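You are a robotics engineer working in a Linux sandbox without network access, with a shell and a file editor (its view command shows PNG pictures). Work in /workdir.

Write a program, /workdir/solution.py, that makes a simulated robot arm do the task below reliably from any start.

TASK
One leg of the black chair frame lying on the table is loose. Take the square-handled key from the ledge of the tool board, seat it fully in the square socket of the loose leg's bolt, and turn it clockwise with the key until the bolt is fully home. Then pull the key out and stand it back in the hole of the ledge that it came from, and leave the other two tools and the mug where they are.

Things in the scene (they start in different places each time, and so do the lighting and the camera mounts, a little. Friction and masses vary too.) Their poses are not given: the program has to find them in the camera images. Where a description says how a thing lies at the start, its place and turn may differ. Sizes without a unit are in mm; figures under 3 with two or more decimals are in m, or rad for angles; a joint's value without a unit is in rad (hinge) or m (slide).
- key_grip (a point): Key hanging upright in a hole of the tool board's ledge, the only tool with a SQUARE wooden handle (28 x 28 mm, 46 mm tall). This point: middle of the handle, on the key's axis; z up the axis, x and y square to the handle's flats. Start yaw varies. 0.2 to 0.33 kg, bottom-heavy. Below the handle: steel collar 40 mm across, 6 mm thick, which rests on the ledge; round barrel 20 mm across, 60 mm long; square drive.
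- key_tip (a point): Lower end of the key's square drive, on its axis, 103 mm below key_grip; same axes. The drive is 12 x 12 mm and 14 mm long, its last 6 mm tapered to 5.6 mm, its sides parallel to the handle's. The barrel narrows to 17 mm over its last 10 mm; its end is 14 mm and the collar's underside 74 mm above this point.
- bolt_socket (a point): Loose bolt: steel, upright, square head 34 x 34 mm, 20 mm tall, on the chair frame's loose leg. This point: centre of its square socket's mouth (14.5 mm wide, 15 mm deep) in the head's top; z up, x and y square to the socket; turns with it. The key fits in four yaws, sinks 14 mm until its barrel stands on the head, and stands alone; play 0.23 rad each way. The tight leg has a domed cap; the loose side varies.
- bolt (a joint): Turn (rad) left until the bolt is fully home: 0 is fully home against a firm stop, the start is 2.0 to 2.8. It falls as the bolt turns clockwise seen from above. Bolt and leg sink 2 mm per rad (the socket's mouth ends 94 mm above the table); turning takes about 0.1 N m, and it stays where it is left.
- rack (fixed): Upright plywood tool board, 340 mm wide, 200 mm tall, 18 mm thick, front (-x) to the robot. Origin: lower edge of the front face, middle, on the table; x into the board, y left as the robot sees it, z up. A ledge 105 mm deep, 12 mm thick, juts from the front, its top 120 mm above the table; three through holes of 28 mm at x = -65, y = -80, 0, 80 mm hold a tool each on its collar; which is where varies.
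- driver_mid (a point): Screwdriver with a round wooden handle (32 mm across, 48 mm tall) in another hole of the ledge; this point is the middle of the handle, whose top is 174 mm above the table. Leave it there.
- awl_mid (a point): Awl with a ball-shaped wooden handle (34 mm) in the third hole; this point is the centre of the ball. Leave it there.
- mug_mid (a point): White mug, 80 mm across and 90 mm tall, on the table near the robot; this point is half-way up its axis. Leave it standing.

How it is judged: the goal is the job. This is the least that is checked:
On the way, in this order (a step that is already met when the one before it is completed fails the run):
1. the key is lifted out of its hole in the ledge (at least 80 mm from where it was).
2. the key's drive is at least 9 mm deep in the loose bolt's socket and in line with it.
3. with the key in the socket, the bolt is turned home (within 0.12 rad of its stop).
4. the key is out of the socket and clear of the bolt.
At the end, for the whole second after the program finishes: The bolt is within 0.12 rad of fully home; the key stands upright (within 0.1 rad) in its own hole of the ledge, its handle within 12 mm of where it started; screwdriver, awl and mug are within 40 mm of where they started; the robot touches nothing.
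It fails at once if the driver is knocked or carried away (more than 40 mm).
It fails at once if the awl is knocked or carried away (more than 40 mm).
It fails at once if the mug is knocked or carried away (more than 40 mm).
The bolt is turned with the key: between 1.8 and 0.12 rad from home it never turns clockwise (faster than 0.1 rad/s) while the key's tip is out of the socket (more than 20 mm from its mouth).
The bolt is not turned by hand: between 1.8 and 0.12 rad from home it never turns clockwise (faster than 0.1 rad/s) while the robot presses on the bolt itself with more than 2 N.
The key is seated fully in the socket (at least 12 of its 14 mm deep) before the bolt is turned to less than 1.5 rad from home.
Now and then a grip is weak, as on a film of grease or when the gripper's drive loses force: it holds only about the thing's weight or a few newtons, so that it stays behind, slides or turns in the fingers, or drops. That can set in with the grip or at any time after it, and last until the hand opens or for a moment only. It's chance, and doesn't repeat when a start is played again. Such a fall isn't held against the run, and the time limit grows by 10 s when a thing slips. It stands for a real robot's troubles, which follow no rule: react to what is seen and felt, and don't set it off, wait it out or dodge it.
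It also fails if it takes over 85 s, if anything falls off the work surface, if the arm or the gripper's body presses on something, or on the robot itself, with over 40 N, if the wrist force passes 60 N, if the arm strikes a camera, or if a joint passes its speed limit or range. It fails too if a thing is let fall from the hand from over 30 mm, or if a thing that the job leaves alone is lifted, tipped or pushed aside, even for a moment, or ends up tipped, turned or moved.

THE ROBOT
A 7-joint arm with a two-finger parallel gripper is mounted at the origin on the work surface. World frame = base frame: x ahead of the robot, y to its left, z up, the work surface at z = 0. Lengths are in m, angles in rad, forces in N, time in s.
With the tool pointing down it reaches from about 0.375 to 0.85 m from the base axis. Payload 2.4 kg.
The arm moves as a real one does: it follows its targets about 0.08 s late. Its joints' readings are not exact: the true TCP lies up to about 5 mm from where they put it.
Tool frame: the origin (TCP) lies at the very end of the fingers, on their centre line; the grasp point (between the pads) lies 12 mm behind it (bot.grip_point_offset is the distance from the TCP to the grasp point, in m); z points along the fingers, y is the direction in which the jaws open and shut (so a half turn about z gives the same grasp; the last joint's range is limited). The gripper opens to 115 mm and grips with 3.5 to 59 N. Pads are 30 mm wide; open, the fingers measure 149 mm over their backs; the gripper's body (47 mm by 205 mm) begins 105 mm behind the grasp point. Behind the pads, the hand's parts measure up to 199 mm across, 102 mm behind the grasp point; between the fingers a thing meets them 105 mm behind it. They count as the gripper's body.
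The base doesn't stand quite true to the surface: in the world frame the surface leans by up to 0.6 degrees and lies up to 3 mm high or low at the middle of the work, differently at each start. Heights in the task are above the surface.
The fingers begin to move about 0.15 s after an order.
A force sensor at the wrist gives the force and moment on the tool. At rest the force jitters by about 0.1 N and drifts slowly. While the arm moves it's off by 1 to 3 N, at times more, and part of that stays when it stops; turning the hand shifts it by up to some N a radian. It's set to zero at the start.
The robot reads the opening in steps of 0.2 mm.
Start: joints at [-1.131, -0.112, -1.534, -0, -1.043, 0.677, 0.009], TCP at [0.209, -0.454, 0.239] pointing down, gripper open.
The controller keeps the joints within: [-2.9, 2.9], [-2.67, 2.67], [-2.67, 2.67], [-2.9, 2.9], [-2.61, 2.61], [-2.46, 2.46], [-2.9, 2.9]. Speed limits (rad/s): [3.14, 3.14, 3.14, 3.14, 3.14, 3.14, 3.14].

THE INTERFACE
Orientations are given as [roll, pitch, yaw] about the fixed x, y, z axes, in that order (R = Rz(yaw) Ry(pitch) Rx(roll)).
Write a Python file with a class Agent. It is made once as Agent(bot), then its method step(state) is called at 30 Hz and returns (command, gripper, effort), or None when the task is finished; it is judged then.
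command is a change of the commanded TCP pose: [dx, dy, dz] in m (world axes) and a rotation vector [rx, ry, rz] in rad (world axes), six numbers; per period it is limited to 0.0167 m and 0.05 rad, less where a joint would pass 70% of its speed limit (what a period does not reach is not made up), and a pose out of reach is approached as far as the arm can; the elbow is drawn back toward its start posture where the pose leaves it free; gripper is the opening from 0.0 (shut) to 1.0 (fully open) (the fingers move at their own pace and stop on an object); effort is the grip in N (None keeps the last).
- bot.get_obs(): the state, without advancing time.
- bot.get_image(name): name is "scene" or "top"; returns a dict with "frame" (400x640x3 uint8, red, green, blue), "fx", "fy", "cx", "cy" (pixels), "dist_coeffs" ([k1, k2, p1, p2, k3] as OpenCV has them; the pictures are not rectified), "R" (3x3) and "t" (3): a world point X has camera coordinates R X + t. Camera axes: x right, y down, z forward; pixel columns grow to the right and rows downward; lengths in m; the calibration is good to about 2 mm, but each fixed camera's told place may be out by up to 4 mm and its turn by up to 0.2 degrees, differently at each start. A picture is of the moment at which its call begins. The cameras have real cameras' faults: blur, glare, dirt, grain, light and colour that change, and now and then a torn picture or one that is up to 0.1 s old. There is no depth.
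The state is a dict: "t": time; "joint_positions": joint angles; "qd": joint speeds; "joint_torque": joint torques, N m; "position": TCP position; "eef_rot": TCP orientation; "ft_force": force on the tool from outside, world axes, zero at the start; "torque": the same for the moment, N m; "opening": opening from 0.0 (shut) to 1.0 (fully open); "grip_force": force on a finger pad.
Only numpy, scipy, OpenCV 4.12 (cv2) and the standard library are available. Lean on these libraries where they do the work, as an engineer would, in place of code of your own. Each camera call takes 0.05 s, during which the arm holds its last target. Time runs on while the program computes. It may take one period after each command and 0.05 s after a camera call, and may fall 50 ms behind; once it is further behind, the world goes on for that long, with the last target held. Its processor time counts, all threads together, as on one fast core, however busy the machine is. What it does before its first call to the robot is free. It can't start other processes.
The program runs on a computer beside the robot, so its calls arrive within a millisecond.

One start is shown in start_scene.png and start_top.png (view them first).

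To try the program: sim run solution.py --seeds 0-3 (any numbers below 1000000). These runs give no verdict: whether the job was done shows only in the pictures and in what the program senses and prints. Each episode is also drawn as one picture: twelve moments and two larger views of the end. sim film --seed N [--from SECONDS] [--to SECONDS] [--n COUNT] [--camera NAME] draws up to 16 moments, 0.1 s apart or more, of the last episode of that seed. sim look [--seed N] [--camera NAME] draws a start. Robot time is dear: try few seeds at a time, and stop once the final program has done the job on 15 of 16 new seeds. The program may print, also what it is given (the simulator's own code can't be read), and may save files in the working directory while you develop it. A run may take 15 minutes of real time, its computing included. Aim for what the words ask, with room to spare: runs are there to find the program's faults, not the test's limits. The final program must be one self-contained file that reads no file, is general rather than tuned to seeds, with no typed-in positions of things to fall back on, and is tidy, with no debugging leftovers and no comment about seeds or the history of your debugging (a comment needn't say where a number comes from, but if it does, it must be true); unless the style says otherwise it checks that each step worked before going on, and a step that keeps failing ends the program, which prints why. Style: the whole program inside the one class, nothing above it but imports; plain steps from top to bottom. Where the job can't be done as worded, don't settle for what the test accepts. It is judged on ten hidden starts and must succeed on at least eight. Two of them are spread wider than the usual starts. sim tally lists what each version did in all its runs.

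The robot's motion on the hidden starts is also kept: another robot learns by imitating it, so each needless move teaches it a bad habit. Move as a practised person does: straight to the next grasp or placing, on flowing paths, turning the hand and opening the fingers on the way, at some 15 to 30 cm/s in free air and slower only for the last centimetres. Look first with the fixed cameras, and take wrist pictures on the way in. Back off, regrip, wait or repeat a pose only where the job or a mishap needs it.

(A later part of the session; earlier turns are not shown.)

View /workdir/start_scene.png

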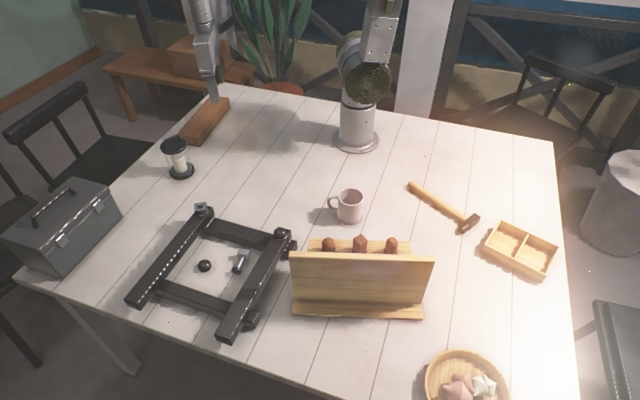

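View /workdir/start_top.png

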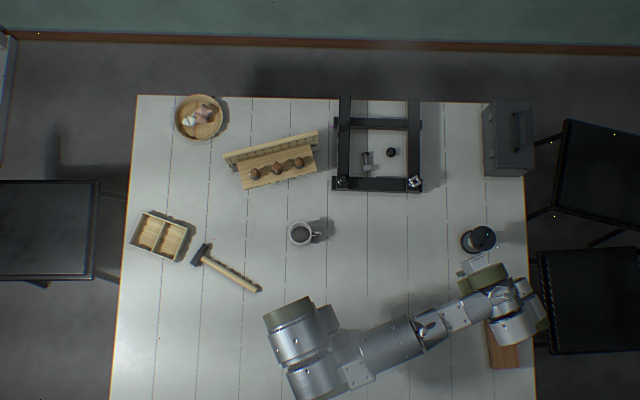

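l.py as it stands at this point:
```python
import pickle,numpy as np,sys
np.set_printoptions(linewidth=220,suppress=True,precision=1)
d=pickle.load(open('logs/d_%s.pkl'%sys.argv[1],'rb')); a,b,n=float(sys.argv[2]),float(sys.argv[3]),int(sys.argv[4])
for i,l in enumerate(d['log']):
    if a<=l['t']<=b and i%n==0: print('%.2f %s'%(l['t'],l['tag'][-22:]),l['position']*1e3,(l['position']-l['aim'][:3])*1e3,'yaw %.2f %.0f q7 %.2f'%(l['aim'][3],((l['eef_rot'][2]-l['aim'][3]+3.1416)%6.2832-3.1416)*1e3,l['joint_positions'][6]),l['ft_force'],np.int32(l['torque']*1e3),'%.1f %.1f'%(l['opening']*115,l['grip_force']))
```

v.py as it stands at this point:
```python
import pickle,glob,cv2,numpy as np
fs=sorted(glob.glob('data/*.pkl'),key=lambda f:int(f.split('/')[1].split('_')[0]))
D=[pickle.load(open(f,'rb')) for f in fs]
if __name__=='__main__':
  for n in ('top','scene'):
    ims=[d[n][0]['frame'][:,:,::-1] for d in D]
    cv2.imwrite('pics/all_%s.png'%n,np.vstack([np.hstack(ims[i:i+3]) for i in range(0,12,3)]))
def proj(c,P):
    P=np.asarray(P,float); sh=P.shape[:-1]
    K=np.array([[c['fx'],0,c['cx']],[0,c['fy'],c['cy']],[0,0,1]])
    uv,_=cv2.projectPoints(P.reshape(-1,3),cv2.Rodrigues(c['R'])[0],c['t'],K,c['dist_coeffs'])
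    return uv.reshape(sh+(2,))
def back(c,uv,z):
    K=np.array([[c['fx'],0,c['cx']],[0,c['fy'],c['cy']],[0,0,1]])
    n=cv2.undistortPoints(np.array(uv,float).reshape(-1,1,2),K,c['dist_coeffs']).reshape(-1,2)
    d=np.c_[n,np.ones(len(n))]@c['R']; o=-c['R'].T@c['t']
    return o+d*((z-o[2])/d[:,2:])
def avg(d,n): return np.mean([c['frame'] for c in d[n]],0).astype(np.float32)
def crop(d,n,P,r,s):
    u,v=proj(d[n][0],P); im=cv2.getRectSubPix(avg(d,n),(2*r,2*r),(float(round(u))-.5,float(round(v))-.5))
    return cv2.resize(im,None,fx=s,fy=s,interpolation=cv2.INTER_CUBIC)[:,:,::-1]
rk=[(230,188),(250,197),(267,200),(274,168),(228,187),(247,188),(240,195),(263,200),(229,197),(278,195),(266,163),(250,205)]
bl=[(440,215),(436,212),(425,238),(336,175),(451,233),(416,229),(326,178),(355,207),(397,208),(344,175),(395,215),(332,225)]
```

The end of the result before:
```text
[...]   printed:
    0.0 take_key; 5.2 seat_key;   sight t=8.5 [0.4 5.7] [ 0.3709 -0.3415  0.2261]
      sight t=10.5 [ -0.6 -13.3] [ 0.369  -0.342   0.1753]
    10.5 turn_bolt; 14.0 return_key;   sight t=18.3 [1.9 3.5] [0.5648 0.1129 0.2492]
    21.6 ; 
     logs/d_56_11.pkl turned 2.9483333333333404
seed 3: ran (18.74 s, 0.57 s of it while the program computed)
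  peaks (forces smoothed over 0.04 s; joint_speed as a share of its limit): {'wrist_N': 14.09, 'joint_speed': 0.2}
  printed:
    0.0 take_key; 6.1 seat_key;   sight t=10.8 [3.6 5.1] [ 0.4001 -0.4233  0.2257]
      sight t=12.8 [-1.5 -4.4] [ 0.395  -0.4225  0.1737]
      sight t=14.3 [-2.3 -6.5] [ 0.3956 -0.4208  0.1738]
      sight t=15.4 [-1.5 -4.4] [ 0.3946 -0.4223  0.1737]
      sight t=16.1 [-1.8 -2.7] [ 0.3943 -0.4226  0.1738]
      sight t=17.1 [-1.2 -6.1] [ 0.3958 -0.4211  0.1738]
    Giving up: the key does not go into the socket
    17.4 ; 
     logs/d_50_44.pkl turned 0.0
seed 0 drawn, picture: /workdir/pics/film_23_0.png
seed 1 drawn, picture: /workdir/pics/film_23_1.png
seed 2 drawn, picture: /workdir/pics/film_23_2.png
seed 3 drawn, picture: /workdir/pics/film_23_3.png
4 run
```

```bash
cd /workdir; python3 l.py 56_11 4 24 4 | awk 'NR<20 || (NR>30 && NR<48) || (NR>60 && NR<80) || NR>98'
cat > s.py <<'E'
import pickle,glob,numpy as np,cv2,sys,solution
from v import proj
cv2.setNumThreads(1)
class B:
    def __init__(s,sh): s.sh=sh; s.i=-1
    def get_image(s,n): s.i+=1; return s.sh[s.i%len(s.sh)]
def load(f):
    d=pickle.load(open(f,'rb')); a=solution.Agent.__new__(solution.Agent); a.views={}
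    for n in ('top','scene'):
        a.bot=B([x[2] for x in d['shots'] if x[0]==n and x[1]==0]); a.views[n]=a.look(n,len(a.bot.sh))
    a.__dict__.update(d['info']); return d,a
if __name__=='__main__':
  rows=[]
  for f in sys.argv[1:]:
    d,a=load('logs/d_%s.pkl'%f); r=[]
    for i,e,aim,pos,res in d['notes'][:5]:
        sc=[x[2] for x in d['shots'] if x[1]==i][-1]
        u=np.round(proj(sc,e+[0,0,.045])); im=cv2.resize(cv2.getRectSubPix(sc['frame'],(45,57),tuple(u))[:,:,::-1],None,fx=8,fy=8,interpolation=cv2.INTER_CUBIC)
        tip=e+np.append(a.level_offset(e,res[0],res[1]),0)
        for p in [a.lathe((0.003, 0), (0.0065, 0.006), (0.0065, 0.014))+tip,a.lathe((0.008, 0.014), (0.0095, 0.024), (0.0095, 0.074))+tip,a.lathe((0.0195, 0.074), (0.0195, 0.08))+tip]+[a.place(a.box([-h,h],[-h,h],[0]),a.sockets['scene']) for h in (.017,.007)]:
            cv2.polylines(im,[cv2.convexHull(np.int32((proj(sc,p)-u+[22.5,28.5])*8))],True,(0,255,0))
        r.append(im)
    rows.append(np.hstack(r+[r[0]*0]*(5-len(r))))
  cv2.imwrite('pics/c.png',np.vstack(rows))
E
python3 s.py 50_44 56_11 54_32
```

View /workdir/pics/c.png

```text
4.06 take_key/follow [566.8 113.1 203.2] [ 2.2 -0.4 26.9] yaw 3.91 -2 q7 -0.56 [2.7 0.8 0.1] [  40 -106  -15] 56.0 0.0
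4.19 take_key/follow [563.6 112.6 170.5] [-1.1 -0.9 16.7] yaw 3.91 -1 q7 -0.56 [-1.2  1.3 -0.5] [-7 52 -7] 56.0 0.0
4.33 take_key/follow [563.3 112.6 149.4] [-1.4 -0.9  5.8] yaw 3.91 -0 q7 -0.56 [ 0.8  0.2 -1.1] [ 10 -10   0] 56.0 0.0
4.46 take_key/follow [564.  112.7 142.6] [-0.7 -0.8  1.9] yaw 3.91 -0 q7 -0.56 [-0.8  1.1 -0.2] [ 1 26 -3] 56.0 0.0
4.59 take_key/grip/wait [565.9 113.1 141.3] [ 1.2 -0.4  1.7] yaw 3.91 -0 q7 -0.56 [0.1 0.8 0.4] [ 13 -30  -2] 56.0 0.0
4.72 take_key/grip [564.8 112.9 139.6] [ 0.1 -0.7 -0. ] yaw 3.91 -0 q7 -0.56 [0.  0.2 0.1] [16  7 -9] 55.5 0.0
4.86 take_key/grip [564.9 113.2 139.6] [ 0.3 -0.3  0. ] yaw 3.91 0 q7 -0.56 [ 0.3  0.5 -0.2] [21 -8 13] 42.6 0.0
4.99 take_key/grip [564.9 113.5 139.7] [ 0.3 -0.3  0.1] yaw 3.91 1 q7 -0.56 [-0.4  0.  -1.8] [ 31 -30  15] 27.8 50.0
5.12 take_key/grip [565.  113.5 139.7] [ 0.3 -0.3  0.1] yaw 3.91 0 q7 -0.56 [-0.2  0.2  1.5] [ 11  61 -12] 27.8 50.0
5.26 seat_key/follow [565.  113.5 139.7] [ 0.3 -0.3 -6. ] yaw 3.91 0 q7 -0.56 [-0.4  0.4  2.1] [17 88 -3] 27.8 50.0
5.39 seat_key/follow [562.2 113.1 140.8] [ -2.5  -0.7 -23.2] yaw 3.91 1 q7 -0.56 [-0.4  2.3 -6.4] [  67 -110   19] 27.8 50.0
5.53 seat_key/follow [561.5 112.8 163.5] [ -3.1  -1.  -31. ] yaw 3.91 0 q7 -0.56 [-3.3  0.4 -4. ] [ 49   2 -14] 27.8 50.0
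5.66 seat_key/follow [564.1 113.5 200.4] [ -0.5  -0.3 -31. ] yaw 3.91 1 q7 -0.56 [-0.9  0.7 -5. ] [ 81 -64   4] 27.8 50.0
5.79 seat_key/follow [564.5 113.5 238.3] [ -0.1  -0.1 -28.4] yaw 3.91 1 q7 -0.56 [ 0.3  1.6 -4. ] [56 -7 -6] 27.8 50.0
5.92 seat_key/follow [565.3 113.5 272.8] [  1.8   2.4 -18.3] yaw 3.91 1 q7 -0.56 [-0.9 -1.6 -1.4] [ 13 -42   0] 27.8 50.0
6.06 seat_key/follow [563.5 112.4 294.3] [ 3.7 10.1 -7.9] yaw 3.91 7 q7 -0.57 [-1.   1.7 -0.4] [220 -42 -10] 27.8 50.0
6.19 seat_key/follow [558.2 101.  302.8] [ 6.6 18.  -1.9] yaw 3.90 10 q7 -0.58 [-1.1  1.8 -3.5] [194  99   4] 27.8 50.0
6.33 seat_key/follow [548.6  77.4 306.7] [10.  24.8  4.4] yaw 3.89 12 q7 -0.61 [-0.5  2.1 -2.6] [110 -21   0] 27.8 50.0
6.46 seat_key/follow [533.9  44.5 303.2] [ 9.7 25.7  3.9] yaw 3.88 10 q7 -0.65 [ 0.5  1.4 -2.5] [-1  1  6] 27.8 50.0
8.06 seat_key/follow [ 370.8 -334.   261. ] [-0.6  5.7 16.3] yaw 3.75 -1 q7 -1.33 [-1.4  0.6 -1.1] [14 82 -6] 27.8 50.0
8.19 seat_key/follow [ 371.7 -341.9  244.1] [ 1.  -0.7 14.5] yaw 3.75 -1 q7 -1.34 [ 1.3 -1.8 -1.9] [-170  -99   -6] 27.8 50.0
8.32 ght_key/sight_key/wait [ 368.2 -339.   226.3] [-2.5  2.3  0.1] yaw 3.75 1 q7 -1.34 [-0.9  1.  -5.3] [120  83  -2] 27.8 50.0
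8.46 ght_key/sight_key/wait [ 370.8 -341.4  226.1] [ 0.1 -0.1 -0.1] yaw 3.75 1 q7 -1.34 [ 1.2 -0.2 -2.8] [-41 -71   0] 27.8 50.0
8.78 seat_key/follow [ 370.3 -341.5  225.4] [-0.6 -0.5  5.5] yaw 3.75 0 q7 -1.34 [-0.6  0.5 -3.4] [92 68 -6] 27.8 50.0
8.92 seat_key/follow [ 372.4 -343.4  218.5] [ 0.8 -3.2 15.2] yaw 3.75 0 q7 -1.34 [-0.1  0.2 -2. ] [-51 -89  -1] 27.8 50.0
9.05 seat_key/follow [ 369.5 -340.6  198.5] [-2.5 -0.8  4.1] yaw 3.75 -2 q7 -1.34 [-0.5 -0.1 -4.2] [61  5 -1] 27.8 50.0
9.18 seat_key/press_down [ 369.4 -340.6  191.5] [-2.6 -0.8 -0.2] yaw 3.75 -3 q7 -1.34 [ 0.2  0.5 -4.5] [ 44 -14   2] 27.8 50.0
9.32 seat_key/press_down [ 371.6 -341.7  191. ] [-0.4 -2.   1.9] yaw 3.75 -2 q7 -1.34 [ 0. -0. -3.] [  1 -65  -7] 27.8 50.0
9.45 seat_key/press_down [ 371.3 -340.6  188.3] [-0.7 -0.8  1.9] yaw 3.75 -1 q7 -1.34 [-0.2  0.6 -3. ] [47 11  4] 27.8 50.0
9.58 seat_key/press_down [ 371.7 -340.6  185.7] [-0.2 -0.8  2. ] yaw 3.75 -0 q7 -1.34 [-0.3 -0.3 -2.9] [-107  129   -7] 27.8 50.0
9.72 seat_key/press_down [ 371.  -340.7  183.1] [ 0.1 -0.4  0.7] yaw 3.75 -1 q7 -1.34 [-1.9 -1.1  2.3] [-399  682    6] 27.8 50.0
9.85 seat_key/press_down [ 370.3 -340.2  180.9] [ 0.9  1.4 -0.5] yaw 3.75 2 q7 -1.34 [-2.4 -1.2 -3.5] [-630  600   20] 27.8 50.0
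9.98 seat_key/press_down [ 370.1 -340.6  180.1] [1.9 1.7 1.2] yaw 3.75 3 q7 -1.34 [-1.6 -0.5 -2.5] [-243  351   -3] 27.8 50.0
10.12 seat_key/press_down [ 369.5 -341.1  177.4] [1.4 1.3 1.1] yaw 3.75 2 q7 -1.34 [-0.  -0.  -3.8] [ 34 -10   6] 27.8 50.0
10.25 seat_key/press_down [ 369.  -341.6  175.4] [1.  0.7 0.3] yaw 3.75 1 q7 -1.34 [-0.5  0.4  3.7] [200  82  -5] 27.8 50.0
10.38 seat_key/press_down [ 369.  -342.   175.4] [ 1.1 -0.2  0.6] yaw 3.75 1 q7 -1.34 [-0.4  1.6  2.5] [346  25  -2] 27.8 50.0
12.35 turn_bolt [ 364.3 -352.   172. ] [ 0.9 -0.1 -2.2] yaw 1.61 112 q7 0.66 [-1.3 -0.5  1.4] [-170  455  120] 27.8 50.0
12.48 turn_bolt [ 363.5 -352.2  171.7] [ 1.  -0.3 -2.1] yaw 1.49 92 q7 0.80 [-0.9 -1.7 -0.7] [ 50 483 106] 27.8 50.0
12.62 turn_bolt [ 362.8 -352.3  171.5] [ 1.4 -0.7 -1.9] yaw 1.38 85 q7 0.91 [-1.3 -1.   0.7] [239 528 127] 27.8 50.0
12.75 turn_bolt [ 362.1 -352.2  171.2] [ 1.9 -1.4 -2.1] yaw 1.28 85 q7 1.02 [-0.6  0.9  6.1] [366 554 109] 27.8 50.0
12.88 turn_bolt [ 361.3 -351.9  171. ] [ 2.1 -1.5 -2.2] yaw 1.17 85 q7 1.12 [-1.1  1.2  3.3] [148 366 123] 27.8 50.0
13.02 turn_bolt [ 360.6 -351.5  170.8] [ 1.9 -1.3 -2.2] yaw 1.06 85 q7 1.23 [-0.7 -0.   2.2] [ 55 199  99] 27.8 50.0
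13.15 turn_bolt [ 360.  -351.2  170.6] [ 1.8 -1.2 -2.3] yaw 0.96 85 q7 1.33 [ 0.1 -0.4  3.1] [131 253 106] 27.8 50.0
13.28 turn_bolt [ 359.5 -350.8  170.3] [ 1.8 -1.2 -2.3] yaw 0.85 85 q7 1.44 [-0.5  1.5  2.5] [194 262 115] 27.8 50.0
13.42 turn_bolt/follow [ 358.9 -350.4  170.3] [ 1.5 -1.  -2.3] yaw 0.81 28 q7 1.54 [-1.5 -0.1  3.4] [251 276 281] 27.8 50.0
13.55 turn_bolt/follow [ 358.8 -350.2  170.3] [ 1.4 -0.8 -2.4] yaw 0.86 -40 q7 1.56 [-0.8 -0.1  0.8] [ 63  64 103] 27.8 50.0
13.68 turn_bolt/follow [ 358.9 -350.4  170.4] [ 1.5 -1.  -2.6] yaw 0.96 -82 q7 1.50 [ 0.9 -1.3 -2.3] [-155 -147   22] 27.8 50.0
13.82 turn_bolt/follow [ 359.3 -350.7  170.5] [ 1.9 -1.3 -2.9] yaw 1.06 -70 q7 1.39 [ 0.9 -1.9 -3.2] [-296 -370  -15] 27.8 50.0
13.95 turn_bolt/follow [ 359.5 -350.7  170.5] [ 2.1 -1.2 -3. ] yaw 1.09 -29 q7 1.31 [ 1.2 -0.8 -3. ] [-246 -492    0] 27.8 50.0
14.08 return_key/follow [ 359.5 -350.6  170.7] [ 2.  -1.1 -6.3] yaw 1.10 -4 q7 1.28 [ 2.3 -1.5 -4.1] [-367 -719  -14] 27.8 50.0
14.22 return_key/follow [ 359.2 -350.2  174.6] [  1.8  -0.8 -17.7] yaw 1.10 -1 q7 1.28 [ 3.2 -3.3 -7.1] [ -977 -1348   -12] 27.8 50.0
14.35 return_key/follow [ 353.5 -345.6  194.2] [ -3.9   3.8 -25.7] yaw 1.10 -0 q7 1.28 [-2.3  0.4 -5. ] [218 318   8] 27.8 50.0
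14.48 return_key/follow [ 355.5 -347.6  225.4] [ -2.2   1.1 -24.4] yaw 1.10 -4 q7 1.28 [-1.3 -1.4 -2.1] [-20   6 -16] 27.8 50.0
14.62 return_key/follow [ 356.5 -348.7  254.8] [ -3.1  -4.2 -11.6] yaw 1.13 -24 q7 1.27 [-0.6  0.3 -1. ] [-28 -32  -5] 27.8 50.0
14.75 return_key/follow [ 357.8 -344.5  268.2] [ -6.4 -10.2  -5.5] yaw 1.19 -55 q7 1.25 [-0.2 -1.  -1.4] [-77  38 -10] 27.8 50.0
17.42 return_key/follow [543.2  72.1 305.7] [-11.  -17.9  -0.4] yaw 3.77 -97 q7 -0.39 [-0.1  1.2 -3.1] [ 22 -30   4] 27.8 50.0
17.55 return_key/follow [552.3  91.7 306.4] [ -8.2 -12.5   2.2] yaw 3.85 -67 q7 -0.47 [ 1.1  1.6 -2.1] [126 -76   7] 27.8 50.0
17.68 return_key/follow [558.3 104.3 303.2] [-5.3 -6.6  8.5] yaw 3.89 -33 q7 -0.53 [-0.1  0.7 -3.1] [ 142 -142    3] 27.8 50.0
17.82 return_key/follow [562.6 110.2 294.8] [-2.  -3.1 21.6] yaw 3.91 -12 q7 -0.55 [ 0.6  0.8 -0.6] [ 46 -13  12] 27.8 50.0
17.95 return_key/follow [563.9 112.3 270.2] [-0.8 -1.2 15.4] yaw 3.91 -2 q7 -0.56 [-0.3  0.8 -4.1] [ 72 -40   7] 27.8 50.0
18.08 return_key/follow [562.3 112.1 251.5] [-2.4 -1.4  2.9] yaw 3.91 -1 q7 -0.56 [-0.5  0.7 -4.2] [ 30 -32   0] 27.8 50.0
18.22 ght_key/sight_key/wait [564.2 112.7 248.9] [-0.5 -0.8  0.3] yaw 3.91 -1 q7 -0.56 [ 0.1  0.5 -3.1] [24  0 -2] 27.8 50.0
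18.45 return_key/follow [564.8 113.1 249. ] [ 0.1 -0.6  3.5] yaw 3.91 -0 q7 -0.56 [-0.4  1.  -2.6] [21 12  0] 27.8 50.0
18.58 return_key/follow [565.9 113.7 244.5] [ 1.5 -0.9 12.9] yaw 3.91 1 q7 -0.56 [ 0.1  1.3 -2.2] [ 18 -58   0] 27.8 50.0
18.72 return_key/follow [564.2 114.6 227.4] [ 0.  -0.8  7.8] yaw 3.91 1 q7 -0.56 [ 0.8  1.3 -3.7] [ 43 -53   1] 27.8 50.0
18.85 return_key/press_down [561.6 114.7 215.5] [-2.6 -0.7  0.1] yaw 3.91 1 q7 -0.56 [-0.3  0.9 -4.8] [20 98  1] 27.8 50.0
18.98 return_key/press_down [565.4 115.4 214.3] [ 1.2 -0.   6.2] yaw 3.91 0 q7 -0.56 [ 0.4  1.3 -2.8] [  61 -115    3] 27.8 50.0
19.12 return_key/press_down [564.2 115.1 206. ] [ 0.1 -0.3  8.3] yaw 3.91 0 q7 -0.56 [ 0.  -0.2 -2.2] [ 7 30  9] 27.8 50.0
19.25 return_key/press_down [563.8 115.  194.4] [-0.3 -0.3  7.4] yaw 3.91 0 q7 -0.56 [-0.7 -0.5 -2.9] [29  1  3] 27.8 50.0
19.38 return_key/press_down [563.8 115.1 183.7] [-0.3 -0.3  7.3] yaw 3.91 0 q7 -0.56 [ 0.1  0.8 -4.4] [22 -6  2] 27.8 50.0
19.52 return_key/press_down [564.  115.1 173.2] [-0.2 -0.3  7.5] yaw 3.91 0 q7 -0.56 [-0.3 -0.2 -3.4] [ 26 -14   3] 27.8 50.0
19.65 return_key/press_down [563.8 115.1 162.6] [-0.3 -0.3  5.4] yaw 3.91 0 q7 -0.56 [ 0.5  0.1 -3.6] [ 19 -29   8] 27.8 50.0
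19.78 return_key/press_down [563.5 115.  154.6] [-0.7 -0.4  3. ] yaw 3.91 0 q7 -0.56 [-0.5  0.  -3.1] [25  8  1] 27.8 50.0
19.92 return_key/press_down [564.  115.1 150.1] [-0.1 -0.3  2.1] yaw 3.91 0 q7 -0.56 [-0.9  0.9 -3.8] [ 27 -21  -9] 27.8 50.0
20.05 return_key/press_down [564.  115.1 146.9] [-0.1 -0.3  1.6] yaw 3.91 0 q7 -0.56 [-0.6  0.4 -3. ] [25 -9  9] 27.8 50.0
20.18 return_key/press_down [564.2 115.1 144.3] [ 0.  -0.3  1.8] yaw 3.91 0 q7 -0.56 [-0.4  0.9 -3.1] [ 37 -27  -2] 27.8 50.0
20.32 return_key/press_down [564.  115.1 141.6] [-0.1 -0.3  1.6] yaw 3.91 0 q7 -0.56 [-0.2  0.3 -2.8] [23  2  5] 27.8 50.0
20.45 return_key/press_down [564.3 115.1 139.7] [ 0.5 -0.2  0.3] yaw 3.91 -0 q7 -0.56 [-0.8  0.1  6.7] [-71 260  -4] 27.8 50.0
20.58 return_key/wait_until [564.3 115.1 139.7] [ 0.8 -0.2  0.4] yaw 3.91 0 q7 -0.56 [-1.3  0.1  5.4] [-42 283   0] 27.8 50.0
20.72 return_key/wait_until [564.4 115.1 139.6] [ 0.8 -0.2  0.3] yaw 3.91 0 q7 -0.56 [-1.2  0.4  1. ] [-31 126   7] 28.2 0.0
20.85 return_key/wait_until [563.6 114.9 137.9] [-0.  -0.3 -1.4] yaw 3.91 0 q7 -0.56 [-1.  -0.  -0.3] [-7 71  4] 41.2 0.0
20.98 return_key/follow [563.9 115.  138. ] [ 0.3 -0.2 -7.3] yaw 3.91 0 q7 -0.56 [-0.1  0.4 -0.1] [ 2 -2  0] 49.4 0.0
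21.12 return_key/follow [560.7 114.4 141.2] [ -2.9  -0.8 -22. ] yaw 3.91 0 q7 -0.56 [-1.2  0.6 -1.5] [11 44  6] 49.9 0.0
21.25 return_key/follow [562.4 114.8 165.3] [ -1.2  -0.4 -26.8] yaw 3.91 0 q7 -0.56 [-1.8  2.2 -1.2] [ 22 -37  -1] 49.9 0.0
21.38 return_key/follow [565.  115.2 198.6] [  1.4  -0.  -17.3] yaw 3.91 0 q7 -0.56 [-0.6  1.3  0.3] [17 -1  2] 49.9 0.0
21.52 return_key/follow [565.4 115.3 221. ] [ 1.8  0.  -6.6] yaw 3.91 0 q7 -0.56 [0.7 0.7 0.4] [ 7 14 -6] 49.9 0.0
```

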